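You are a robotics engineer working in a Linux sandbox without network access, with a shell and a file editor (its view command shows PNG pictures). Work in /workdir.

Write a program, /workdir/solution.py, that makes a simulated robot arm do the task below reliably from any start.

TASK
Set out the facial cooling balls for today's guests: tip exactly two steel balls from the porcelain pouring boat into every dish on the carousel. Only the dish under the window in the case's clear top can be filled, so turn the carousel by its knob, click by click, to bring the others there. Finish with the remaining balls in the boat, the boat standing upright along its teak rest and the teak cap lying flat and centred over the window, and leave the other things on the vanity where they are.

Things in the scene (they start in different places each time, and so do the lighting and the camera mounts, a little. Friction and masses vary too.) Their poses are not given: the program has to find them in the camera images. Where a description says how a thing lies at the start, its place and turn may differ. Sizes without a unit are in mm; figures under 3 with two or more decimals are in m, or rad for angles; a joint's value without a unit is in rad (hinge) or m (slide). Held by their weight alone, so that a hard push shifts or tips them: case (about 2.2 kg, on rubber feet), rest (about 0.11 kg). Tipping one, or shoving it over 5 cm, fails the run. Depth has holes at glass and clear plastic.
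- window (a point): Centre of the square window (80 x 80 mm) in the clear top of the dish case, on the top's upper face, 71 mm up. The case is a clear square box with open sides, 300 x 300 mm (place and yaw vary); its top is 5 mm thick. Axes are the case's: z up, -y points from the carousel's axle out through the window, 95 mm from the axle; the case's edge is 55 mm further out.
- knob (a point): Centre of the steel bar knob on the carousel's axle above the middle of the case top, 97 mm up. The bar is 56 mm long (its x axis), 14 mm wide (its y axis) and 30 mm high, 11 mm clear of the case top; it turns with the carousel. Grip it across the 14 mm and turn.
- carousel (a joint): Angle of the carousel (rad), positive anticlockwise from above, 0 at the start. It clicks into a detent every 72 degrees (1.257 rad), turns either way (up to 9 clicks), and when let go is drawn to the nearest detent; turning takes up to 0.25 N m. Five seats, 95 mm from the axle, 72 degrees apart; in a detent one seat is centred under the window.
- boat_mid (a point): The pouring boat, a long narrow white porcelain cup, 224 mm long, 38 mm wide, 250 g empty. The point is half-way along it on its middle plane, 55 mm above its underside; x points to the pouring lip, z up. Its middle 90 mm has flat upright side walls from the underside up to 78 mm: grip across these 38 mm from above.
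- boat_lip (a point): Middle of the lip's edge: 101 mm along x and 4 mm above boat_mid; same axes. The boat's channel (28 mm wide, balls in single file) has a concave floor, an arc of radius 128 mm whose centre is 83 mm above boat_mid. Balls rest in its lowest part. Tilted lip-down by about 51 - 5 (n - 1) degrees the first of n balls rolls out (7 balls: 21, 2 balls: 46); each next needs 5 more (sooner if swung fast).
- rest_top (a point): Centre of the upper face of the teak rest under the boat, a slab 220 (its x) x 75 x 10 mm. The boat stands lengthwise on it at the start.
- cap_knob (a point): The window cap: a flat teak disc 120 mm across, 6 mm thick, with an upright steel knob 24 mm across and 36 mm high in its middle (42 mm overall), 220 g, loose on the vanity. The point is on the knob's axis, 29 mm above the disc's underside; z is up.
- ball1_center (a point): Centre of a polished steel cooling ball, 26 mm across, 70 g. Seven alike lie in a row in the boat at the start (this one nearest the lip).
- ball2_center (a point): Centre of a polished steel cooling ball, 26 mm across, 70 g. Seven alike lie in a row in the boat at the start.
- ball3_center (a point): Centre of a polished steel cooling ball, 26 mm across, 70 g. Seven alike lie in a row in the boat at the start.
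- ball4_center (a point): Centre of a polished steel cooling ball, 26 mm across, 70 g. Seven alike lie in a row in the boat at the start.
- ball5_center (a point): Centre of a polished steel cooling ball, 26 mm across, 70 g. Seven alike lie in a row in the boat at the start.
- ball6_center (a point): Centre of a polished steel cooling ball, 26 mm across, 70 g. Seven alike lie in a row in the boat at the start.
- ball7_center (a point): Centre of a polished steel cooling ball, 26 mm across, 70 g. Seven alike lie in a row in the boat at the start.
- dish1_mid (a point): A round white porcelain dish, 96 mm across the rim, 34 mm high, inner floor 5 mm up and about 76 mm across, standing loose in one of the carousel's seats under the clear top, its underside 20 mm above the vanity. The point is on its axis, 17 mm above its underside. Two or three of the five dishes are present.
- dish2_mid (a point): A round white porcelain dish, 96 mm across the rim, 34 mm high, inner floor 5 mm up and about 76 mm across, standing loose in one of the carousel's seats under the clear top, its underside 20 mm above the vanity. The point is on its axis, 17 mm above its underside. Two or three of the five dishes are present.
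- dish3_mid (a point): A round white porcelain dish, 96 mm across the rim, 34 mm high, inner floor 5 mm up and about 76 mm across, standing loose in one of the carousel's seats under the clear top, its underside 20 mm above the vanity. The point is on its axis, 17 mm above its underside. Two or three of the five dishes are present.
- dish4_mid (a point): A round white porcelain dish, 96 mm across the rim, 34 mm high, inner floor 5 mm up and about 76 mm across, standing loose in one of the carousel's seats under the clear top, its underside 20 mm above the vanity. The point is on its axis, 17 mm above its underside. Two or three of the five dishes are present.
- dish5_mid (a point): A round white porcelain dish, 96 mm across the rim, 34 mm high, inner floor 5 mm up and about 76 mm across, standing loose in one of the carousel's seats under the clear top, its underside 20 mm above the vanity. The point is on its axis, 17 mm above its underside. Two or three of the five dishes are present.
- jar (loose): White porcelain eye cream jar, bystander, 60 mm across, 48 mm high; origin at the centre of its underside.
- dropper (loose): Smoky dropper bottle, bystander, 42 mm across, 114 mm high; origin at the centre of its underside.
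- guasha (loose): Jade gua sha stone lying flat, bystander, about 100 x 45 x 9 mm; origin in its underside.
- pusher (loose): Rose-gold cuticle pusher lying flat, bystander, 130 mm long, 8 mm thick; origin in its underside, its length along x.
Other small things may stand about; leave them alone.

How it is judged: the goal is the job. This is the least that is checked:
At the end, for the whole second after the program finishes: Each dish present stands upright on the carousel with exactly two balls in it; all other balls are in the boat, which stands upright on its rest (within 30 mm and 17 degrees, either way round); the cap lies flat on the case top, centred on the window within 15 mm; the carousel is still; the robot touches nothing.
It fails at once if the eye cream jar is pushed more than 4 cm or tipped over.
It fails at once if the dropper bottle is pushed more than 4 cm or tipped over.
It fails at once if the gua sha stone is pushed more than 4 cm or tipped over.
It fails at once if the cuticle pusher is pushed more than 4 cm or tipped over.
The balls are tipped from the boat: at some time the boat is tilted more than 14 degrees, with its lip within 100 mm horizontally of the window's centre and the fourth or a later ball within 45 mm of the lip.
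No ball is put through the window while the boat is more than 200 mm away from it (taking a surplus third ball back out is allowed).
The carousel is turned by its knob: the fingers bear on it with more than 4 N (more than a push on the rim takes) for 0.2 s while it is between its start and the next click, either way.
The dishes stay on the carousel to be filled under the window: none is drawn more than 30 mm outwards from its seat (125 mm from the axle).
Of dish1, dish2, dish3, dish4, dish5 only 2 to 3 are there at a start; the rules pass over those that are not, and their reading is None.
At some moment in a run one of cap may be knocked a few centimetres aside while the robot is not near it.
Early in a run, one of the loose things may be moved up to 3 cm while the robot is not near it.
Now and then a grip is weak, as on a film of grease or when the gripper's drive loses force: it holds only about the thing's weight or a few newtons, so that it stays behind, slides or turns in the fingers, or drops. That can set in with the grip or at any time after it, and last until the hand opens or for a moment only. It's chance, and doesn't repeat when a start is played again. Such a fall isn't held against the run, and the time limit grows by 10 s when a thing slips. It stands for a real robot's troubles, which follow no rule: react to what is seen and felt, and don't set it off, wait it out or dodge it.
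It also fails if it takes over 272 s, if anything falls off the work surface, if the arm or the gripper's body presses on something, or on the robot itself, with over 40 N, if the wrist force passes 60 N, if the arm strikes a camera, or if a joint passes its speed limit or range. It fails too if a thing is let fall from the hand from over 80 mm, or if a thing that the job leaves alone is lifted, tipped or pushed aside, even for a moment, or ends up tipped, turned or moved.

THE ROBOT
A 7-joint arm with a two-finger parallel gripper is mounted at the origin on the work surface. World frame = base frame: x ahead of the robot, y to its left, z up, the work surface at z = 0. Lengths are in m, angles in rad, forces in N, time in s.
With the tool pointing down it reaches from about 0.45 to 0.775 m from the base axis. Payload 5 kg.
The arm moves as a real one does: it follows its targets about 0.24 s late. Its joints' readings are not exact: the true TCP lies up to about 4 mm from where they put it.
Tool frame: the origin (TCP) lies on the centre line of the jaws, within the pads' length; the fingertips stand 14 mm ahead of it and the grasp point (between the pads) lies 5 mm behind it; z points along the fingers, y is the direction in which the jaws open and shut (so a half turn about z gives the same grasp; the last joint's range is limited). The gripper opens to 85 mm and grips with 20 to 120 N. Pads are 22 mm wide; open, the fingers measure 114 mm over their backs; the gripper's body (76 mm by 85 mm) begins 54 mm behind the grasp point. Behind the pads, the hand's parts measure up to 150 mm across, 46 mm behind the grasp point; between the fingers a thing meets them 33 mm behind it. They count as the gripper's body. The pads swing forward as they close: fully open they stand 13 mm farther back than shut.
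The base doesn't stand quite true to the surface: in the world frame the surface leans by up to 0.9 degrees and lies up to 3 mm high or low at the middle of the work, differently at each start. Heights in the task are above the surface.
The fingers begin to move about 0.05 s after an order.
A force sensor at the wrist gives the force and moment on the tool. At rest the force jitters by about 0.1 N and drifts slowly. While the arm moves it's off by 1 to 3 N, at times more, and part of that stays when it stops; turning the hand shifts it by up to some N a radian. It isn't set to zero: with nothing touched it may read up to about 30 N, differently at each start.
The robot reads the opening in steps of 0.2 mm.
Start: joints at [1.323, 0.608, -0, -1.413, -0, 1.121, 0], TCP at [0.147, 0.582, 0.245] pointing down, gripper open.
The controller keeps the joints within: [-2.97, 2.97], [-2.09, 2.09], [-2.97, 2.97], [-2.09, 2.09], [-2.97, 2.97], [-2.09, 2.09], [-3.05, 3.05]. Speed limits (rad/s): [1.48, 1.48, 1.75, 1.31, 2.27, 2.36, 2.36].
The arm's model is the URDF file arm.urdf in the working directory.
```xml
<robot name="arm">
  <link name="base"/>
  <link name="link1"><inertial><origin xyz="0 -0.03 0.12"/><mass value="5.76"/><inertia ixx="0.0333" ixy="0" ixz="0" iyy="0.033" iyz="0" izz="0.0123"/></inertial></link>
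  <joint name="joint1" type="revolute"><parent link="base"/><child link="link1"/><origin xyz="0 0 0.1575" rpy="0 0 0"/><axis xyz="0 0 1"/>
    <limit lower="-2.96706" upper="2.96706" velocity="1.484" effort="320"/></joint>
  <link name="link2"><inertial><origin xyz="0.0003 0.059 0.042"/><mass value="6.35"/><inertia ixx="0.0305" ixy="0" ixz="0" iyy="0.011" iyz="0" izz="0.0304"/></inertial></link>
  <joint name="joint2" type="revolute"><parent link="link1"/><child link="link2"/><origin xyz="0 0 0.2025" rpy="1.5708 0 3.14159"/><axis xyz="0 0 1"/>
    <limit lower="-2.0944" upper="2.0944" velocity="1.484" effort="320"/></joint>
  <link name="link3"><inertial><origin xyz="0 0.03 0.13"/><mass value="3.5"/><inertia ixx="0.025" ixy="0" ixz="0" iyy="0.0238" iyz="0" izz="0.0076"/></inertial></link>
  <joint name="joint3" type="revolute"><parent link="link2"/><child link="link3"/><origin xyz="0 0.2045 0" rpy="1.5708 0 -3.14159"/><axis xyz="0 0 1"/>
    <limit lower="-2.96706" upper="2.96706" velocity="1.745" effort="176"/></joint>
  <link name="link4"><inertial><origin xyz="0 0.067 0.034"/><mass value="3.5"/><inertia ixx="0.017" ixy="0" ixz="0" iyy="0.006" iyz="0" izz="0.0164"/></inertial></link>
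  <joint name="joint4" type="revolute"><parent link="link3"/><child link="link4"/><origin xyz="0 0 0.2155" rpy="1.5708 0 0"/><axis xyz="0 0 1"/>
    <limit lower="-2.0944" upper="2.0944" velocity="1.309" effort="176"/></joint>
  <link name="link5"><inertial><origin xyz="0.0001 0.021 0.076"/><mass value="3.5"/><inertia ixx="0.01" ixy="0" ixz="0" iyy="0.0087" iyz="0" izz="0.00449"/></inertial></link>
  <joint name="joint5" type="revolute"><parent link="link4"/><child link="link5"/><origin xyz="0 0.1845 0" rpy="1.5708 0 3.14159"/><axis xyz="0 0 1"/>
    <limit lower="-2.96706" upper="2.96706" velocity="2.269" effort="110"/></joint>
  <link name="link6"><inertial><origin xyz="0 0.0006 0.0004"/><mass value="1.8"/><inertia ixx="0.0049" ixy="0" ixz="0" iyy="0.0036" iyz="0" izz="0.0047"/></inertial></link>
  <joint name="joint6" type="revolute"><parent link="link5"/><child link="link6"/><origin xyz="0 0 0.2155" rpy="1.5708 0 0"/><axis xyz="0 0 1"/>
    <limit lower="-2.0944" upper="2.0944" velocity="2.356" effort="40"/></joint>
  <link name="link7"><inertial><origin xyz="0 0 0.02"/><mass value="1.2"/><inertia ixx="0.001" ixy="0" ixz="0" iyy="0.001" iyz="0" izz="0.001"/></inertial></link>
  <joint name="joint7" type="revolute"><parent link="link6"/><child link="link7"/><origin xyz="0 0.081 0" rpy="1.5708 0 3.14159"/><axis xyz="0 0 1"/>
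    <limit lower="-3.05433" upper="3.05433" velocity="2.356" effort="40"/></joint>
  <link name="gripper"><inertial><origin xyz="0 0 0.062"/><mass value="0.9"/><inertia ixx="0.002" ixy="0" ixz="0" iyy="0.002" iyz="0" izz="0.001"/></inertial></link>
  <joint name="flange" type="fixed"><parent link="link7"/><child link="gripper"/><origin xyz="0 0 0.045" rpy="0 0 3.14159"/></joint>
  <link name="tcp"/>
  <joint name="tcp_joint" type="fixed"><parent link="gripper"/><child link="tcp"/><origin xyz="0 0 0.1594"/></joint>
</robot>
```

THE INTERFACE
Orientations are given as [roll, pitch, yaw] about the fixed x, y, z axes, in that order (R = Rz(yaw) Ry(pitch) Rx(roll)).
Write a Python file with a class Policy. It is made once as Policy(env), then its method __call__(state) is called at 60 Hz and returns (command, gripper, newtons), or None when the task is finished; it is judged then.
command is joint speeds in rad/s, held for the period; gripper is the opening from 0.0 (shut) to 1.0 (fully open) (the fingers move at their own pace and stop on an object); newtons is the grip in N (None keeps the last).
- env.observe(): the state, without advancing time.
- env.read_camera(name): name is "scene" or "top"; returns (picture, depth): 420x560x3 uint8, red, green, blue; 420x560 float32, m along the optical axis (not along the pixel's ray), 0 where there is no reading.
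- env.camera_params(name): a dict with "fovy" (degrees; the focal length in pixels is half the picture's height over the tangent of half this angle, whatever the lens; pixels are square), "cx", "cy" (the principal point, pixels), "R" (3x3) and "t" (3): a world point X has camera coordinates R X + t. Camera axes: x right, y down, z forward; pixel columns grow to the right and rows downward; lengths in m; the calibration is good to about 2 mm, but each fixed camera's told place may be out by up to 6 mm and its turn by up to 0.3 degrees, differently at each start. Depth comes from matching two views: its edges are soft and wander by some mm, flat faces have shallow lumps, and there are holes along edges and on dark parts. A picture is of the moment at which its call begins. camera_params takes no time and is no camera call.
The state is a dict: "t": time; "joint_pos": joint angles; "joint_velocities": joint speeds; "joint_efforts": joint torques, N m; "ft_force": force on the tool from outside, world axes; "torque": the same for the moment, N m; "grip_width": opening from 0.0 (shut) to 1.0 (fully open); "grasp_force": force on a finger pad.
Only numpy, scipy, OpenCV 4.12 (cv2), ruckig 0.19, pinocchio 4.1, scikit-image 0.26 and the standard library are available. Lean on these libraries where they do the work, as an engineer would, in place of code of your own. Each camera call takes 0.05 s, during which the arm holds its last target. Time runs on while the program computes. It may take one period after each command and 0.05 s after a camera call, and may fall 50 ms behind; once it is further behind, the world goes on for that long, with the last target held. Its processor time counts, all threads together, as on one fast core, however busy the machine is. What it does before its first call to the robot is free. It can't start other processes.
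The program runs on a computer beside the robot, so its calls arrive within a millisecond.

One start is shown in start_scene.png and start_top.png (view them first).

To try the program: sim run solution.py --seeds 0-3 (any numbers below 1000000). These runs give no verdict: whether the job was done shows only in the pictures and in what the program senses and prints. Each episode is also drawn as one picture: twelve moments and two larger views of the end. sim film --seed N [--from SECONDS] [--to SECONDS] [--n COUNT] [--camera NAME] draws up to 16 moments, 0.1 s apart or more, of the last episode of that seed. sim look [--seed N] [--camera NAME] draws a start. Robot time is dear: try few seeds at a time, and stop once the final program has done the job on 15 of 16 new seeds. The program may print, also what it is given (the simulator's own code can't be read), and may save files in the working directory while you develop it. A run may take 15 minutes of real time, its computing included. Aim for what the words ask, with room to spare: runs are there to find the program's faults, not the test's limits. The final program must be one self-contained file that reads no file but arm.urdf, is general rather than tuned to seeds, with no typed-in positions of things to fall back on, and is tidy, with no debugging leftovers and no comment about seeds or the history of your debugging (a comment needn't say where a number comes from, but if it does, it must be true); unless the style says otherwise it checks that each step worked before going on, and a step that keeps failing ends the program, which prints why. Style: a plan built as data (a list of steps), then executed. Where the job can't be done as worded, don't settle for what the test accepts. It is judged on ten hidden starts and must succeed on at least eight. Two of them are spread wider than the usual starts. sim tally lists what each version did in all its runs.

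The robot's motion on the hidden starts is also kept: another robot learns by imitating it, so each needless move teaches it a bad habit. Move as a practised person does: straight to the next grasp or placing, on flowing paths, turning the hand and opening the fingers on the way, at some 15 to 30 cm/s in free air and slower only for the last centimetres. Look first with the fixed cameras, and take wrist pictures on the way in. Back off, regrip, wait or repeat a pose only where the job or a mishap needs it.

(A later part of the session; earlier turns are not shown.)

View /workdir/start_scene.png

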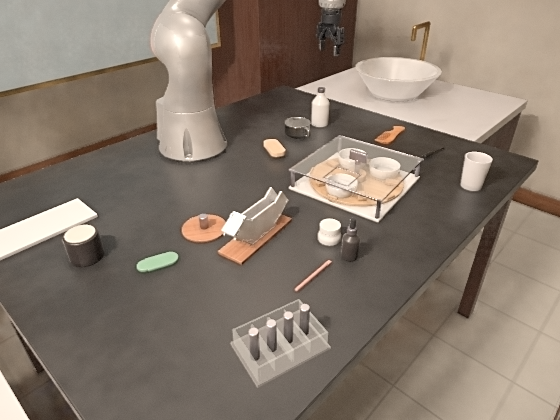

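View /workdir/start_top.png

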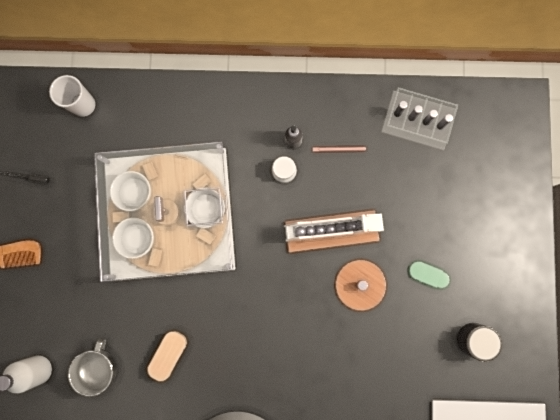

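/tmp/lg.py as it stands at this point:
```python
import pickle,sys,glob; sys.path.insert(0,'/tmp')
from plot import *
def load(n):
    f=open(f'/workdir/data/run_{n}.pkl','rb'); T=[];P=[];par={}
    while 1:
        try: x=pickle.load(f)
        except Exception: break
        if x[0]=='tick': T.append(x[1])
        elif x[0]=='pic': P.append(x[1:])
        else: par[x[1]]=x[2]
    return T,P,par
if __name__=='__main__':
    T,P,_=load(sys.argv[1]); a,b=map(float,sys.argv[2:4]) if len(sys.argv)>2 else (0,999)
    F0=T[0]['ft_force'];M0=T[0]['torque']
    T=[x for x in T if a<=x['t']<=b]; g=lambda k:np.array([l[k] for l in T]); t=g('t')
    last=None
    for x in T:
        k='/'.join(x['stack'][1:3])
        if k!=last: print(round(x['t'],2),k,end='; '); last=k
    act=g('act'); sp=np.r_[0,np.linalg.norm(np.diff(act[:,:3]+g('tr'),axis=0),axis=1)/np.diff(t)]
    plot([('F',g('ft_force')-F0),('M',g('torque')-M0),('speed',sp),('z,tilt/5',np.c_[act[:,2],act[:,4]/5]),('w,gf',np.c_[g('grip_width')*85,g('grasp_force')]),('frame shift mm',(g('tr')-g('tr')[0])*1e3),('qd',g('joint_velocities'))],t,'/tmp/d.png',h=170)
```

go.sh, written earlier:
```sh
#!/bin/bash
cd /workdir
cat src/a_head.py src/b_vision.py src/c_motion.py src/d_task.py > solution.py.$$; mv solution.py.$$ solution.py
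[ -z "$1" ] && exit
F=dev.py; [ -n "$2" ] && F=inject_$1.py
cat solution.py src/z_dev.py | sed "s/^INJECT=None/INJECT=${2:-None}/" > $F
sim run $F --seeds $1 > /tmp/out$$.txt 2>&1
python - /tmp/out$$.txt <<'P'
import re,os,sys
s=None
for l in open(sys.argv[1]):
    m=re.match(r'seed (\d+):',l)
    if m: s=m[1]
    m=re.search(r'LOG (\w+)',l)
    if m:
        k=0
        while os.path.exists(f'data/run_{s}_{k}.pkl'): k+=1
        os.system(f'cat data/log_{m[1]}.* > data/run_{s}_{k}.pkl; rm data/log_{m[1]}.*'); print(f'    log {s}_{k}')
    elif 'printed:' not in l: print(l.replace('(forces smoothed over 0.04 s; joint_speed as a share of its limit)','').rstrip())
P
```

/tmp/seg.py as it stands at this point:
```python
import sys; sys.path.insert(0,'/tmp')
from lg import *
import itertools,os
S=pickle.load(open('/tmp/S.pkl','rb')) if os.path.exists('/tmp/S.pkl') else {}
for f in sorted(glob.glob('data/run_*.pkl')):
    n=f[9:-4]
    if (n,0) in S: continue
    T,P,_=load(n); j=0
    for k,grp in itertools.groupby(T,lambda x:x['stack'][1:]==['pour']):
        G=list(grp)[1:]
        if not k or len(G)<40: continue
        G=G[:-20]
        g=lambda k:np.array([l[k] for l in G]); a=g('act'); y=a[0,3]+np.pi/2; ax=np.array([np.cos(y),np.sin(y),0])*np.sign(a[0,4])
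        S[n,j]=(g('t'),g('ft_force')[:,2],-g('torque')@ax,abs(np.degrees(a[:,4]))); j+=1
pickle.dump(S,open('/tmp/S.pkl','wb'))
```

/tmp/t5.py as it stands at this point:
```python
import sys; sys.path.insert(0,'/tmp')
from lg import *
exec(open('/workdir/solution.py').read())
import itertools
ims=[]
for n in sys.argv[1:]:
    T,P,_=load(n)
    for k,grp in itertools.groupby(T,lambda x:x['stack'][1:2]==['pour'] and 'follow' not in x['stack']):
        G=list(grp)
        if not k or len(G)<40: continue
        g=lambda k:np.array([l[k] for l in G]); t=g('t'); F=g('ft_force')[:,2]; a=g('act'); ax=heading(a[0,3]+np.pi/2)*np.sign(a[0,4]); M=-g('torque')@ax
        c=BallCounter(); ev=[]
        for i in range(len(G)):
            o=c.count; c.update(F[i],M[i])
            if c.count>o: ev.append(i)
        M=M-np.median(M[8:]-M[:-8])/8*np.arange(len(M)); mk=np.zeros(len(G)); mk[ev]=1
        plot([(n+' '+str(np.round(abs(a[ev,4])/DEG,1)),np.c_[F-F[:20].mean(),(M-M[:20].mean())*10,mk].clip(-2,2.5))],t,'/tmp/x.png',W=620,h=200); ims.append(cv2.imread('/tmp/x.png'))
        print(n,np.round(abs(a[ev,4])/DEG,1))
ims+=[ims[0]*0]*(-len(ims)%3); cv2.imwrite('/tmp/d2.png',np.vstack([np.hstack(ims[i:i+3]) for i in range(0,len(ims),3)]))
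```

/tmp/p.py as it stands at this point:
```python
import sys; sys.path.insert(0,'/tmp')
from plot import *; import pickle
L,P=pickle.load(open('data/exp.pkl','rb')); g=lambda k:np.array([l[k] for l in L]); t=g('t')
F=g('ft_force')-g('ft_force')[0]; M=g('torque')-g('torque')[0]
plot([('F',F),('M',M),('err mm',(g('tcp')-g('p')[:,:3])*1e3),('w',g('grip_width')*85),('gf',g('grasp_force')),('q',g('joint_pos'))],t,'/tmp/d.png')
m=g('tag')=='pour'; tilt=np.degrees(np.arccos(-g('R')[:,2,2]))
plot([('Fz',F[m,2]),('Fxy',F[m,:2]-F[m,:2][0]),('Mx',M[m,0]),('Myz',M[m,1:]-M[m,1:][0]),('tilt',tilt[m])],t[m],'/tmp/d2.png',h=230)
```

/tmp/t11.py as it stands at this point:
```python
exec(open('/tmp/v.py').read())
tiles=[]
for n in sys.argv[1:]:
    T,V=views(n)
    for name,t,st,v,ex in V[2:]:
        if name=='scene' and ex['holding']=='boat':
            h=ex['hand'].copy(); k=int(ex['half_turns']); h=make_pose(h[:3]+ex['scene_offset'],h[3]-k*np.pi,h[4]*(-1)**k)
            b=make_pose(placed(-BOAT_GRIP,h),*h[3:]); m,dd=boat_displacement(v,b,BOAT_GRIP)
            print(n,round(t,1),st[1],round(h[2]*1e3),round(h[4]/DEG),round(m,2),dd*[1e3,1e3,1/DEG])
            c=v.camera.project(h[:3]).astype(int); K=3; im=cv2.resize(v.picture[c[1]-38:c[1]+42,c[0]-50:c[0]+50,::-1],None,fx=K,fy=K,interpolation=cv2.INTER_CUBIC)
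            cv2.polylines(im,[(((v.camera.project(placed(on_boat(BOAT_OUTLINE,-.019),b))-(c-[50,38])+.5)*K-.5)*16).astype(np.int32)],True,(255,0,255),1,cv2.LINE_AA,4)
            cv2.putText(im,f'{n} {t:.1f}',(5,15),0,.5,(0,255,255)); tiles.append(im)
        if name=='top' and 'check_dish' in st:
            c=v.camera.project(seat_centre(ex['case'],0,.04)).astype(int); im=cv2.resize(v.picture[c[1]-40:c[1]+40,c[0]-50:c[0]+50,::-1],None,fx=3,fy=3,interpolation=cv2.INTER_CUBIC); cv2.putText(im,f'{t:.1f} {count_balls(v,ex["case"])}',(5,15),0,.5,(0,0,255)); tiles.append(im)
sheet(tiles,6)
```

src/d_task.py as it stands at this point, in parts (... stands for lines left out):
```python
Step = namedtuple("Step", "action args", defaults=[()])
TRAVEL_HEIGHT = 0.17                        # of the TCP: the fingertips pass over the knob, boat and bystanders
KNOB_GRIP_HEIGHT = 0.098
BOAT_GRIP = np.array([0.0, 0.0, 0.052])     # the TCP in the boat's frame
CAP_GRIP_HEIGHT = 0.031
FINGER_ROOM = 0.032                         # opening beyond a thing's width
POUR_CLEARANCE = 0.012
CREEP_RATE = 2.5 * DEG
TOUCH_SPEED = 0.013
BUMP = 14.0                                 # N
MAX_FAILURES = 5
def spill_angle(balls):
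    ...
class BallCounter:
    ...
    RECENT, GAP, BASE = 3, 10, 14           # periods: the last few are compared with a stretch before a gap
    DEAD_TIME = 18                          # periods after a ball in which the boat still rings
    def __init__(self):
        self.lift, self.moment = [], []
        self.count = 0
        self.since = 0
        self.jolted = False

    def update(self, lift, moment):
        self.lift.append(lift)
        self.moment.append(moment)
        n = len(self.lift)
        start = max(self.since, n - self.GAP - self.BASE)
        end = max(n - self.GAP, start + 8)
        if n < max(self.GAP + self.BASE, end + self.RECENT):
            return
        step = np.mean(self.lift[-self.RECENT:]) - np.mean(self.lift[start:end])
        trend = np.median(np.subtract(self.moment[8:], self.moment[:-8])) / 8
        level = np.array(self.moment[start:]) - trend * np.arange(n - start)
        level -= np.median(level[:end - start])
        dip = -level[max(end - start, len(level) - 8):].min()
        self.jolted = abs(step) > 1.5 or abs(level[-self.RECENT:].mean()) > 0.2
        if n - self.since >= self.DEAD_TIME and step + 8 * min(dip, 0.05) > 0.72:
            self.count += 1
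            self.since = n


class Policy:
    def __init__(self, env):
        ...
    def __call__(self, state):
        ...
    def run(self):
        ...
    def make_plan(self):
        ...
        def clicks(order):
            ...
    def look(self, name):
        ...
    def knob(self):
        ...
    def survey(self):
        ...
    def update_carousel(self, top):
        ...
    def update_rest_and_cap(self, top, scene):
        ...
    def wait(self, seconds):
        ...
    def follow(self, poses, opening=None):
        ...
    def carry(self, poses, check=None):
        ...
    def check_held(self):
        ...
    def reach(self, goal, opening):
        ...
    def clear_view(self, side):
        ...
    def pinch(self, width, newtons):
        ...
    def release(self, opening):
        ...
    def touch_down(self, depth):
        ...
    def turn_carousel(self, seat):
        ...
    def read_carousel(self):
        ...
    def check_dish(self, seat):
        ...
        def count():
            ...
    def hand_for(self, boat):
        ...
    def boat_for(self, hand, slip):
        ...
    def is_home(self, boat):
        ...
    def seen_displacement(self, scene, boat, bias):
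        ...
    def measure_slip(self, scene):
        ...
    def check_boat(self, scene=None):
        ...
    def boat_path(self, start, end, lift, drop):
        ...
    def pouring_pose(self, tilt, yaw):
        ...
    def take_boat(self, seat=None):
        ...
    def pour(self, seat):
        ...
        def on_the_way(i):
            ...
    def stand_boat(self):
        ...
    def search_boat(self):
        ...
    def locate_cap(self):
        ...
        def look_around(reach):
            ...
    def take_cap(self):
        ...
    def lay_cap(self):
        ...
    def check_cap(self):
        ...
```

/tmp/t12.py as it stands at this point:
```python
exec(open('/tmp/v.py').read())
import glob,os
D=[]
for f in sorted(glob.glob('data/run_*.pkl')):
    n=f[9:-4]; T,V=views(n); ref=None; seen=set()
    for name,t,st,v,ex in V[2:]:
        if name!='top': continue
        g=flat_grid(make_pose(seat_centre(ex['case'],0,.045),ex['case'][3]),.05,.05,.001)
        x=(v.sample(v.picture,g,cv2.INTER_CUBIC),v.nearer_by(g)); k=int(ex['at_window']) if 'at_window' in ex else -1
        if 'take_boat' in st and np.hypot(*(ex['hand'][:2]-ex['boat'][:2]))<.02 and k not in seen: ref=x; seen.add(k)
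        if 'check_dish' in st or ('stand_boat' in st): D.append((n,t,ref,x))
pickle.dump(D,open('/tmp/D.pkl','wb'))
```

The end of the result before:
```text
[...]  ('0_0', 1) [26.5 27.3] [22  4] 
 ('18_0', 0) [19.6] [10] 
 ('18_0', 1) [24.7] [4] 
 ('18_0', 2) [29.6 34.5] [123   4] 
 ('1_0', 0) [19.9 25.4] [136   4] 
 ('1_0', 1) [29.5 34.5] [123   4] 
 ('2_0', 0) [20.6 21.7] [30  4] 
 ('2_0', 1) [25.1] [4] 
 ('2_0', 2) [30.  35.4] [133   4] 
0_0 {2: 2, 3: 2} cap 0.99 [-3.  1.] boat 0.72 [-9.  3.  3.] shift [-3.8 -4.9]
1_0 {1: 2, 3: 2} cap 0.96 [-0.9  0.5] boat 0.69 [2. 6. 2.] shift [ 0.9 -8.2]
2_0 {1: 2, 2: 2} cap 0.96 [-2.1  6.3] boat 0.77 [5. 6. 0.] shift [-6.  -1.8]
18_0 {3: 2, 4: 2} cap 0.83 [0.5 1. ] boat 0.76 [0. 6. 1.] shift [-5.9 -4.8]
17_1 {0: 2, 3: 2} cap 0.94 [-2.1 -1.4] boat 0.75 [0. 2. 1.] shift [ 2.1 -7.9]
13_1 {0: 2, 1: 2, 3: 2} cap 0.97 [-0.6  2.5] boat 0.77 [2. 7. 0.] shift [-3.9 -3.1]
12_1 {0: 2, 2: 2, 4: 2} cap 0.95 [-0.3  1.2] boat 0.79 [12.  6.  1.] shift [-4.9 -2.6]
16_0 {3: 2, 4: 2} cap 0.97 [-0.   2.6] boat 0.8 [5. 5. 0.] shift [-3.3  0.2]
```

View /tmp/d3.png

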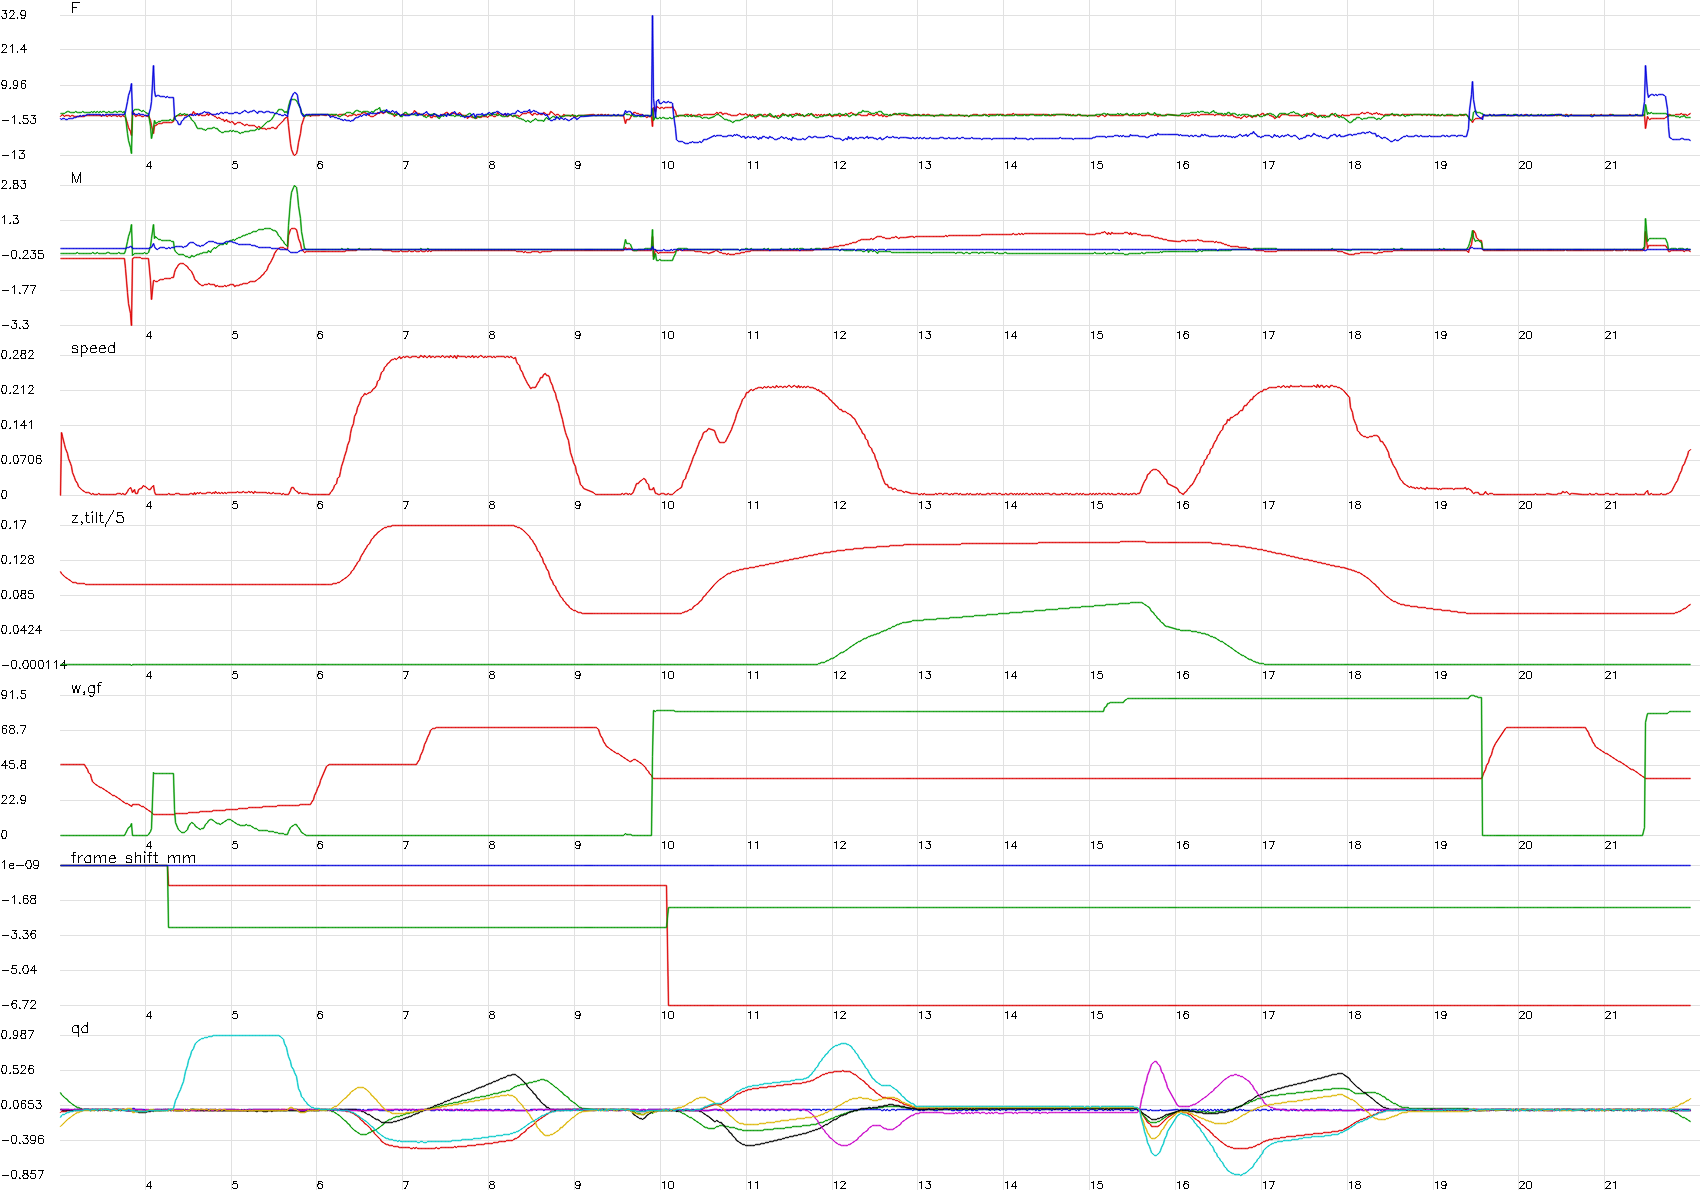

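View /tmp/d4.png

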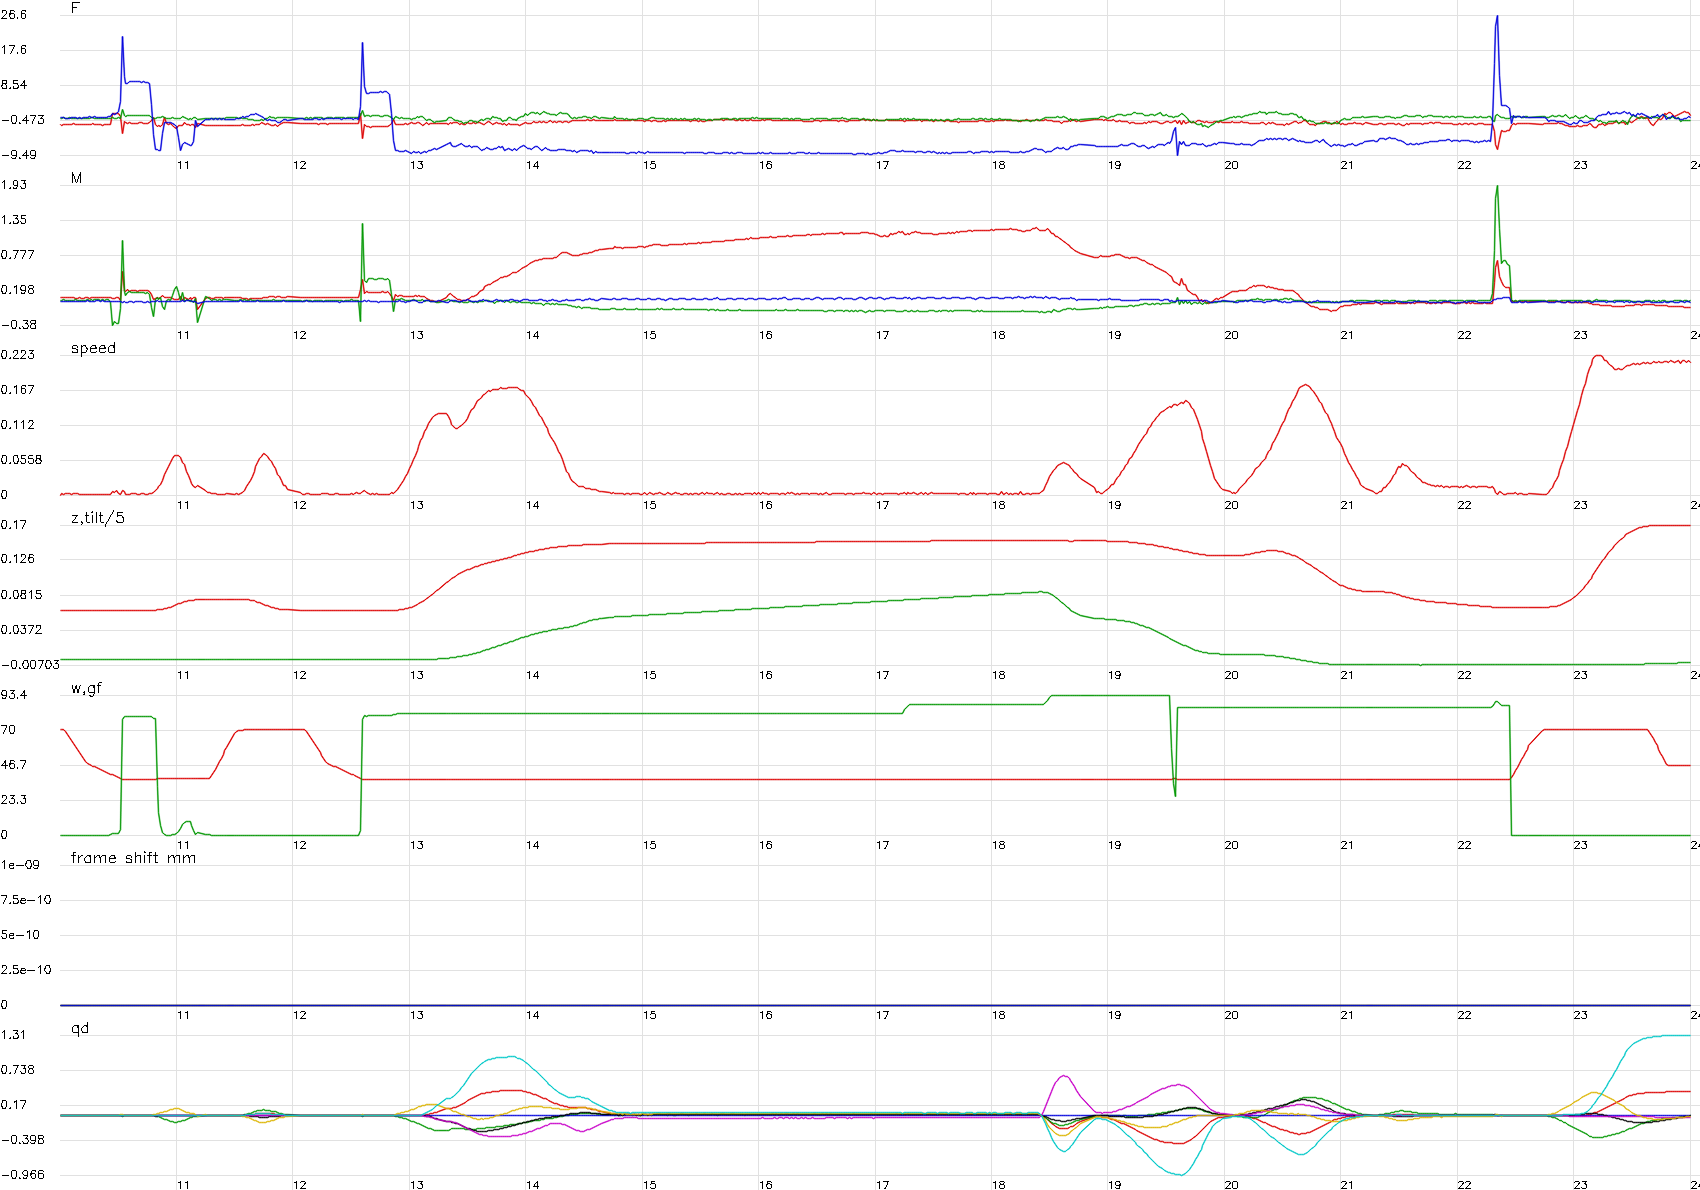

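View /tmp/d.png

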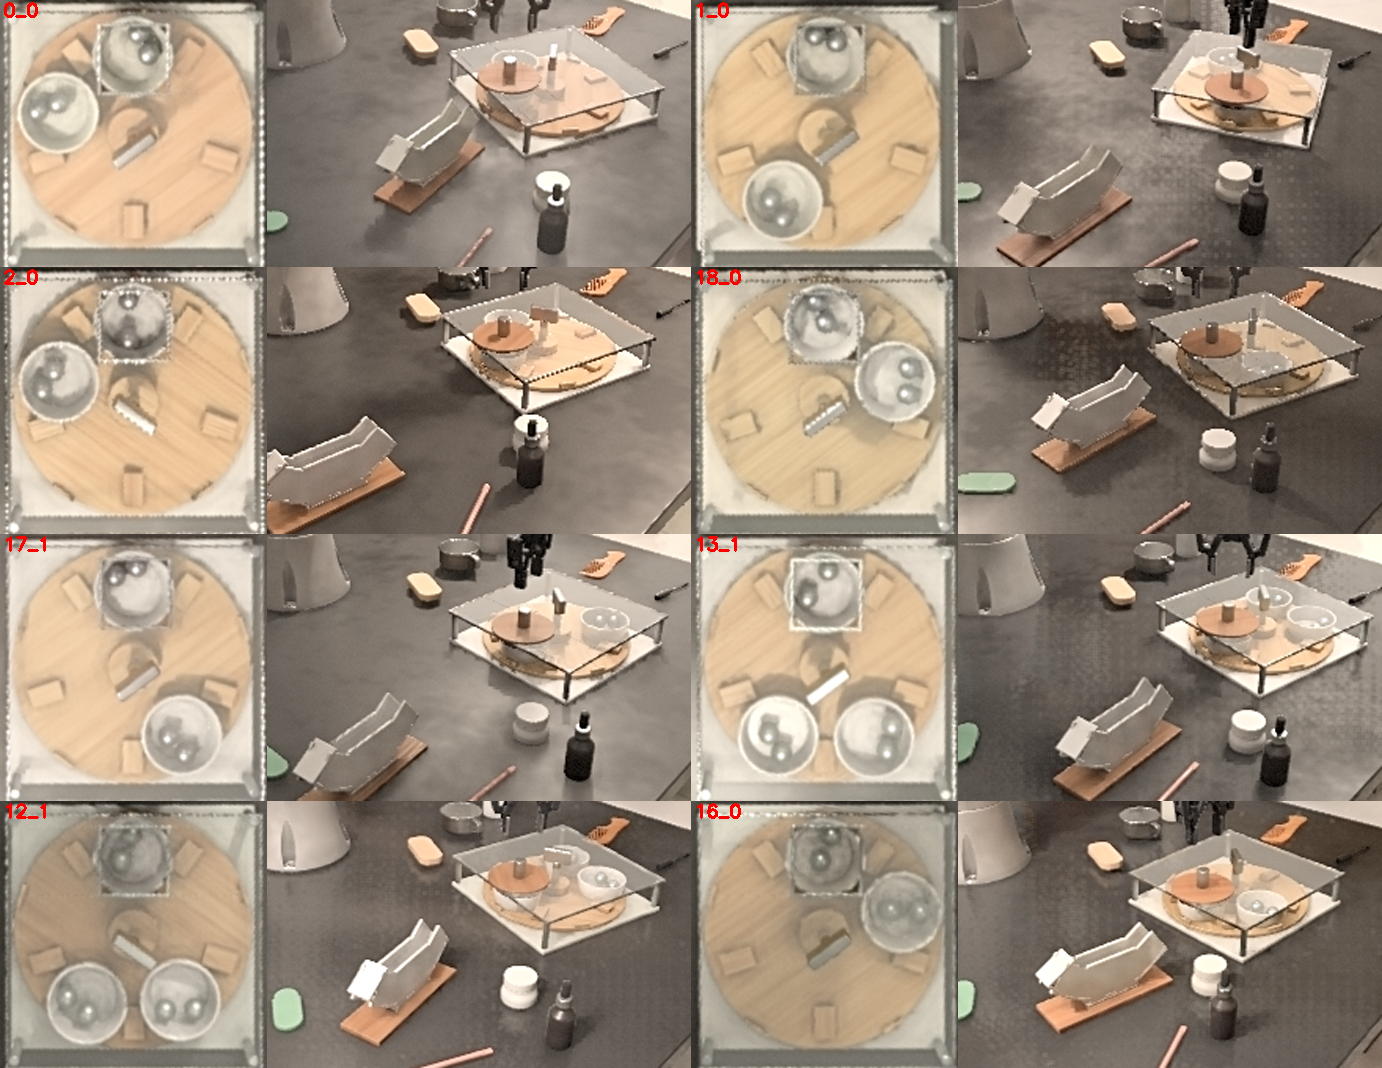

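```bash
cd /workdir; cat > /tmp/t16.py <<'E'
import sys; sys.path.insert(0,'/tmp')
from lg import *
S=pickle.load(open('/tmp/S.pkl','rb')); ims=[]
for k in (('0_0',1),('2_0',0),('5_0',0),('12_0',0),('12_1',0),('18_0',0)):
    t,F,M,a=S[k]; t,F,M=t[-75:],F[-75:],M[-75:]
    plot([(str(k),np.c_[F-F[:10].mean(),10*(M-M[:10].mean())])],t,'/tmp/x.png',W=800,h=260); ims.append(cv2.imread('/tmp/x.png'))
cv2.imwrite('/tmp/d2.png',np.vstack([np.hstack(ims[i:i+2]) for i in (0,2,4)]))
E
python /tmp/t16.py; python /tmp/lg.py 0_0 29 38; cp /tmp/d.png /tmp/d3.png; sed -i 's/ {count_balls(v,ex\["case"\])}//' /tmp/t11.py; python /tmp/t11.py 0_0
```

View /tmp/d2.png

View /tmp/d3.png

```text
29.0 take_boat/reach; 30.27 take_boat/pinch; 31.1 pour/carry; 33.28 pour; 34.58 stand_boat/wait; 34.83 stand_boat/carry; 36.72 stand_boat/wait; 36.87 stand_boat/carry; 37.33 stand_boat/touch_down; 0_0 11.2 stand_boat 75 0 0.7 [-5. -8.  0.]
0_0 13.2 pour 89 0 0.71 [-19.   1.   5.]
0_0 14.7 pour 146 15 0.76 [-8.  4.  1.]
0_0 18.8 pour 150 16 0.75 [-8.  5.  0.]
0_0 20.0 stand_boat 131 2 0.72 [-10.   4.   2.]
0_0 21.2 stand_boat 86 -2 0.67 [-12.   3.   2.]
0_0 31.6 pour 88 0 0.7 [-7.  5.  1.]
0_0 33.3 pour 151 25 0.8 [-3.  2.  1.]
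0_0 34.6 pour 150 19 0.79 [ 0. -3.  7.]
0_0 34.8 stand_boat 150 18 0.8 [ 2. -3.  6.]
0_0 36.9 stand_boat 92 -6 0.7 [-5.  2.  6.]
```

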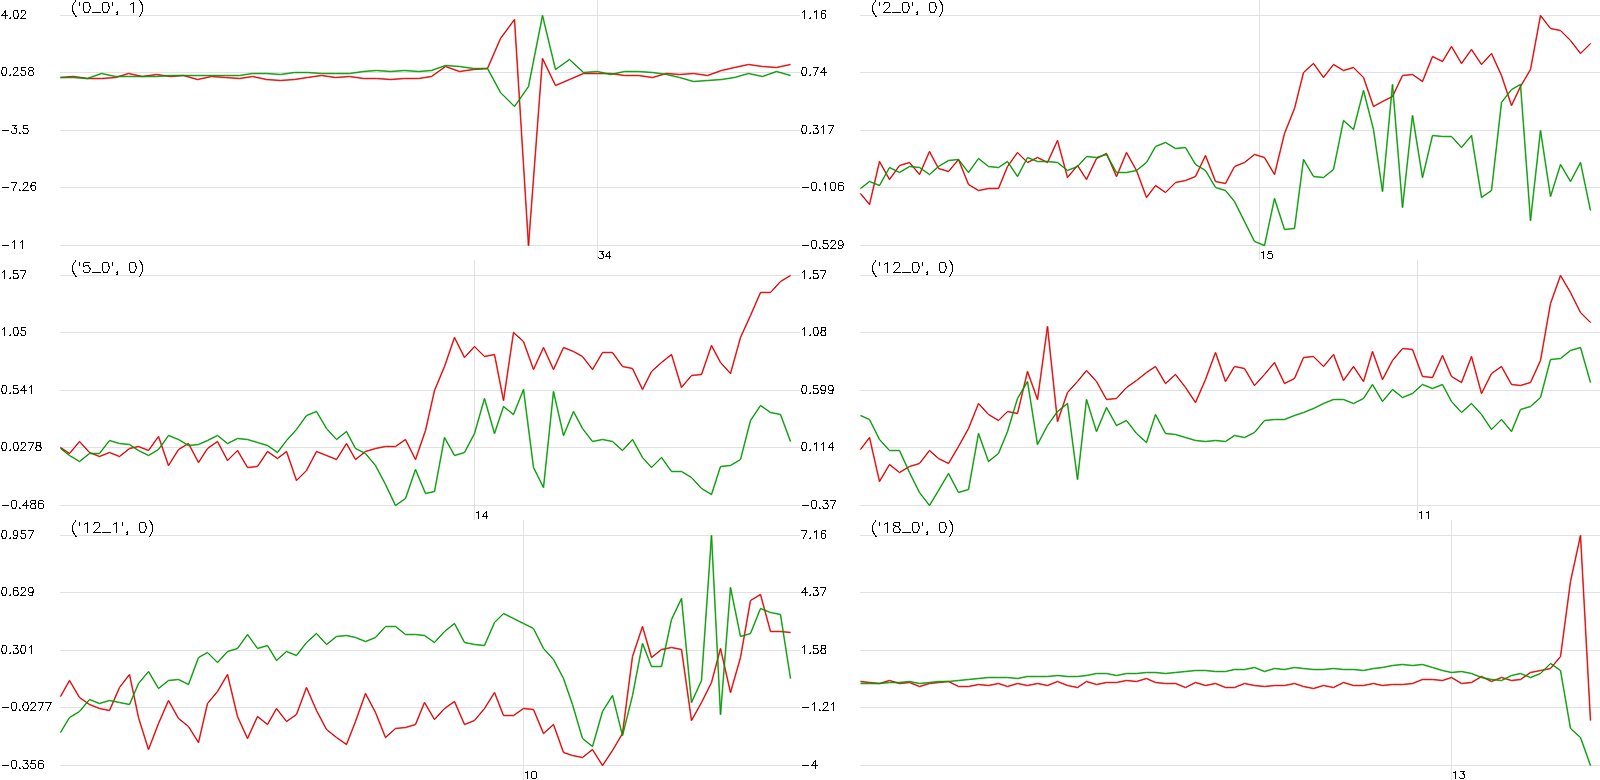

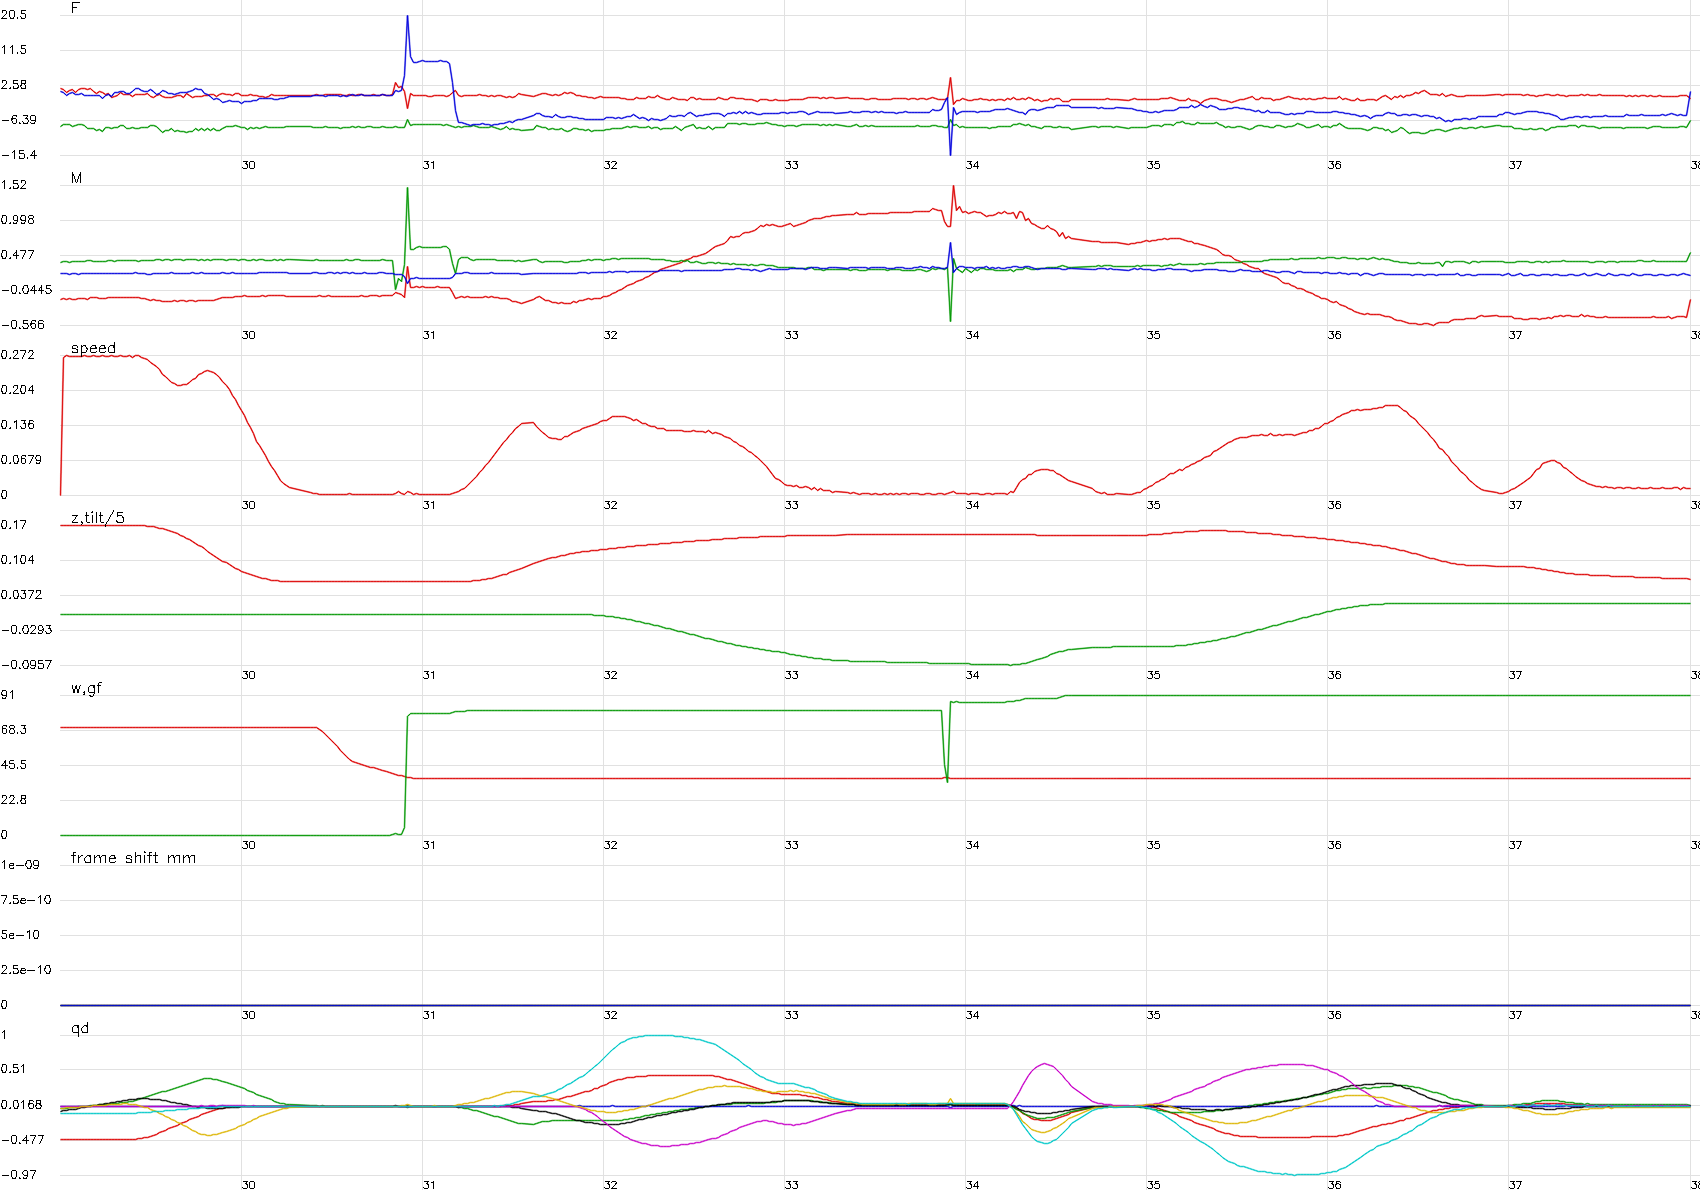

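```bash
cd /workdir; python - <<'E'
exec(open('/tmp/ed.py').read())
d=Ed('d_task.py')
d.rep("        self.jolted = False\n","")
d.between("        level -= np.median","            self.count += 1",'''        level -= np.median(level[:end - start])
        dip = -np.convolve(level[-10:], np.ones(4) / 4, mode="valid").min()
        if step + 8 * min(dip, 0.05) > 0.72:
''')
d.rep("if n < max(self.GAP + self.BASE, end + self.RECENT):","if n < max(self.GAP + self.BASE, self.since + self.DEAD_TIME):")
d.rep("        end = max(n - self.GAP, start + 8)\n","        end = n - self.GAP\n")
E
./go.sh; python /tmp/t15.py | tr '|' '\n' | awk '{printf "%s;", $0} END{print ""}' | fold -w 220
cat > /tmp/t17.py <<'E'
import sys; sys.path.insert(0,'/tmp')
from lg import *
import itertools
for f in sorted(glob.glob('data/run_*.pkl')):
    n=f[9:-4]; T,P,_=load(n); out=[]
    for k,grp in itertools.groupby(T,lambda x:tuple(x['stack'][1:3])):
        G=list(grp)
        if k not in(('pour',),('pour','carry'),('stand_boat','carry'),('pour','follow'),('stand_boat','follow')) or len(G)<40: continue
        G=G[:-20] if k==('pour',) else G[14:]
        F=np.array([x['ft_force'][2] for x in G]); gf=min(x['grasp_force'] for x in G)
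        j=max(abs(F[i]-np.median(F[i-6:i])) for i in range(6,len(F)))
        out.append(f"{'c' if len(k)==1 else ''}{j:.1f}"+(f'({gf:.0f})' if gf<76 else ''))
    print(n,*out)
E
python /tmp/t17.py
```

```text
('10_0', 0) [20.  25.1] [126   4] ; ('10_0', 1) [29.8 34.8] [124   4] ; ('10_0', 2) [39.7 46. ] [154   4] ; ('11_0', 0) [20.7 25.6] [121   4] ; ('11_0', 1) [29.9 35.1] [129   4] ; ('11_0', 2) [40.2 46.2] [149   5] ; ('12
_0', 0) [21.5 23.9] [61  4] ; ('12_0', 1) [30.] [4] ; ('12_0', 2) [35.6] [91] ; ('12_1', 0) [21.1] [15] ; ('12_1', 1) [25.7] [4] ; ('12_1', 2) [30.2 35.3] [125   3] ; ('12_1', 3) [40.  46.3] [155   4] ; ('13_0', 0) [20.7
 25.5] [121   4] ; ('13_0', 1) [30.1 35.1] [124   4] ; ('13_0', 2) [40.  46.2] [153   4] ; ('13_1', 0) [20.9 21.7] [19  1] ; ('13_1', 1) [29.8 34.7] [122   4] ; ('13_1', 2) [39.9 46.2] [154   4] ; ('14_0', 0) [20.7 26.4]
 [142   4] ; ('14_0', 1) [30.2 35.2] [124   4] ; ('15_0', 0) [20.9 25.4] [112   4] ; ('15_0', 1) [29.8 34.7] [121   4] ; ('16_0', 0) [20.6 25.3] [117   4] ; ('16_0', 1) [29.7 34.7] [122   4] ; ('17_0', 0) [20.  25.6] [14
0   4] ; ('17_0', 1) [29.6 35. ] [134   4] ; ('17_1', 0) [20.1 25.9] [142   4] ; ('17_1', 1) [29.7 34.7] [124   4] ; ('3_0', 0) [20.2 25.4] [129   4] ; ('3_0', 1) [29.5 34.7] [129   4] ; ('3_0', 2) [39.8 46. ] [152   4] 
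; ('4_0', 0) [21.1 24.5] [86  4] ; ('4_0', 1) [30.2 35.5] [131   4] ; ('4_0', 2) [40.1 46.2] [151   4] ; ('5_0', 0) [21.6 22.9] [36  4] ; ('5_0', 1) [30.4 35.7] [131   4] ; ('6_0', 0) [20.4 24.9] [112   4] ; ('6_0', 1) [
30. 35.] [123   4] ; ('6_0', 2) [40.  46.2] [152   4] ; ('7_0', 0) [20.9 25.6] [116   4] ; ('7_0', 1) [30.3 35.6] [131   4] ; ('7_0', 2) [40.  46.2] [152   4] ; ('8_0', 0) [20.5 24.7] [107   4] ; ('8_0', 1) [29.6 34.6] [
124   4] ; ('8_0', 2) [39.7 45.8] [152   4] ; ('9_0', 0) [21.  25.3] [108   4] ; ('9_0', 1) [30.  35.3] [132   4] ; ('9_0', 2) [39.8 46.1] [156   4] ; ('0_0', 0) [21.2 24.3] [79  4] ; ('0_0', 1) [26.5 27.3] [22  4] ; ('1
8_0', 0) [19.6] [10] ; ('18_0', 1) [24.7] [4] ; ('18_0', 2) [29.6 34.5] [123   4] ; ('1_0', 0) [19.9 25.4] [136   4] ; ('1_0', 1) [29.5 34.5] [123   4] ; ('2_0', 0) [20.6 21.7] [30  4] ; ('2_0', 1) [25.1] [4] ; ('2_0', 2
) [30.  35.4] [133   4] ; ;
0_0 1.6 c0.8 3.8(25) 1.2 1.7 c11.6(34) 1.0
10_0 1.9 c0.8 1.4 1.2 c0.6 1.1 1.3 c0.9 1.1
11_0 1.6 c0.8 1.1 2.0 c0.6 1.0 1.3 c0.5 1.1
12_0 1.5 c0.8 1.2 1.8 c0.7 1.2 6.1(23) 1.2 1.7 c0.8 1.1
12_1 1.4 c0.7 1.0 1.6 c0.6 1.1 1.6 c0.7 1.3 1.6 c0.7 0.9
13_0 1.2 c0.7 1.5 1.6 c0.7 1.2 1.1 c0.6 1.3
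13_1 1.1 c7.1(0) 1.2 c0.7 1.2 2.6 c0.6 1.2
14_0 1.4 c0.6 1.4 1.3 c0.6 0.9
15_0 1.9 c0.7 1.3 1.4 c0.5 1.2
16_0 1.7 c0.8 1.0 1.5 c0.7 1.1
17_0 1.8 c0.7 1.4 1.1 c0.7 1.3
17_1 7.7(0) 2.4 c0.7 1.0 1.5 c0.7 1.0
18_0 2.2 c6.5(0) 1.0 2.6 c0.7 1.0 1.8 c0.8 1.2
1_0 1.4 c0.7 1.2 2.2 c0.7 1.5
2_0 1.3 c0.6 1.2 1.6 c0.7 1.0 5.1(28) 0.7 1.6 c0.7 1.2
3_0 1.1 c0.7 1.3 1.1 c0.5 1.6 1.0 c0.7 1.1
4_0 1.4 c0.8 1.5 1.4 c0.7 0.8 1.0 c0.7 1.1
5_0 1.2 c0.9 0.8 1.1 c0.8 1.2
6_0 1.7 c0.7 1.1 1.1 c0.6 1.4 0.9 c0.8 1.0
7_0 1.1 c0.7 1.1 1.3 c0.6 1.7 1.2 c0.7 1.3
8_0 1.3 c0.8 1.2 1.1 c0.7 1.5 0.9 c0.6 1.2
9_0 1.5 c0.8 1.0 0.8 c0.6 0.9 1.0 c0.9 1.3
```

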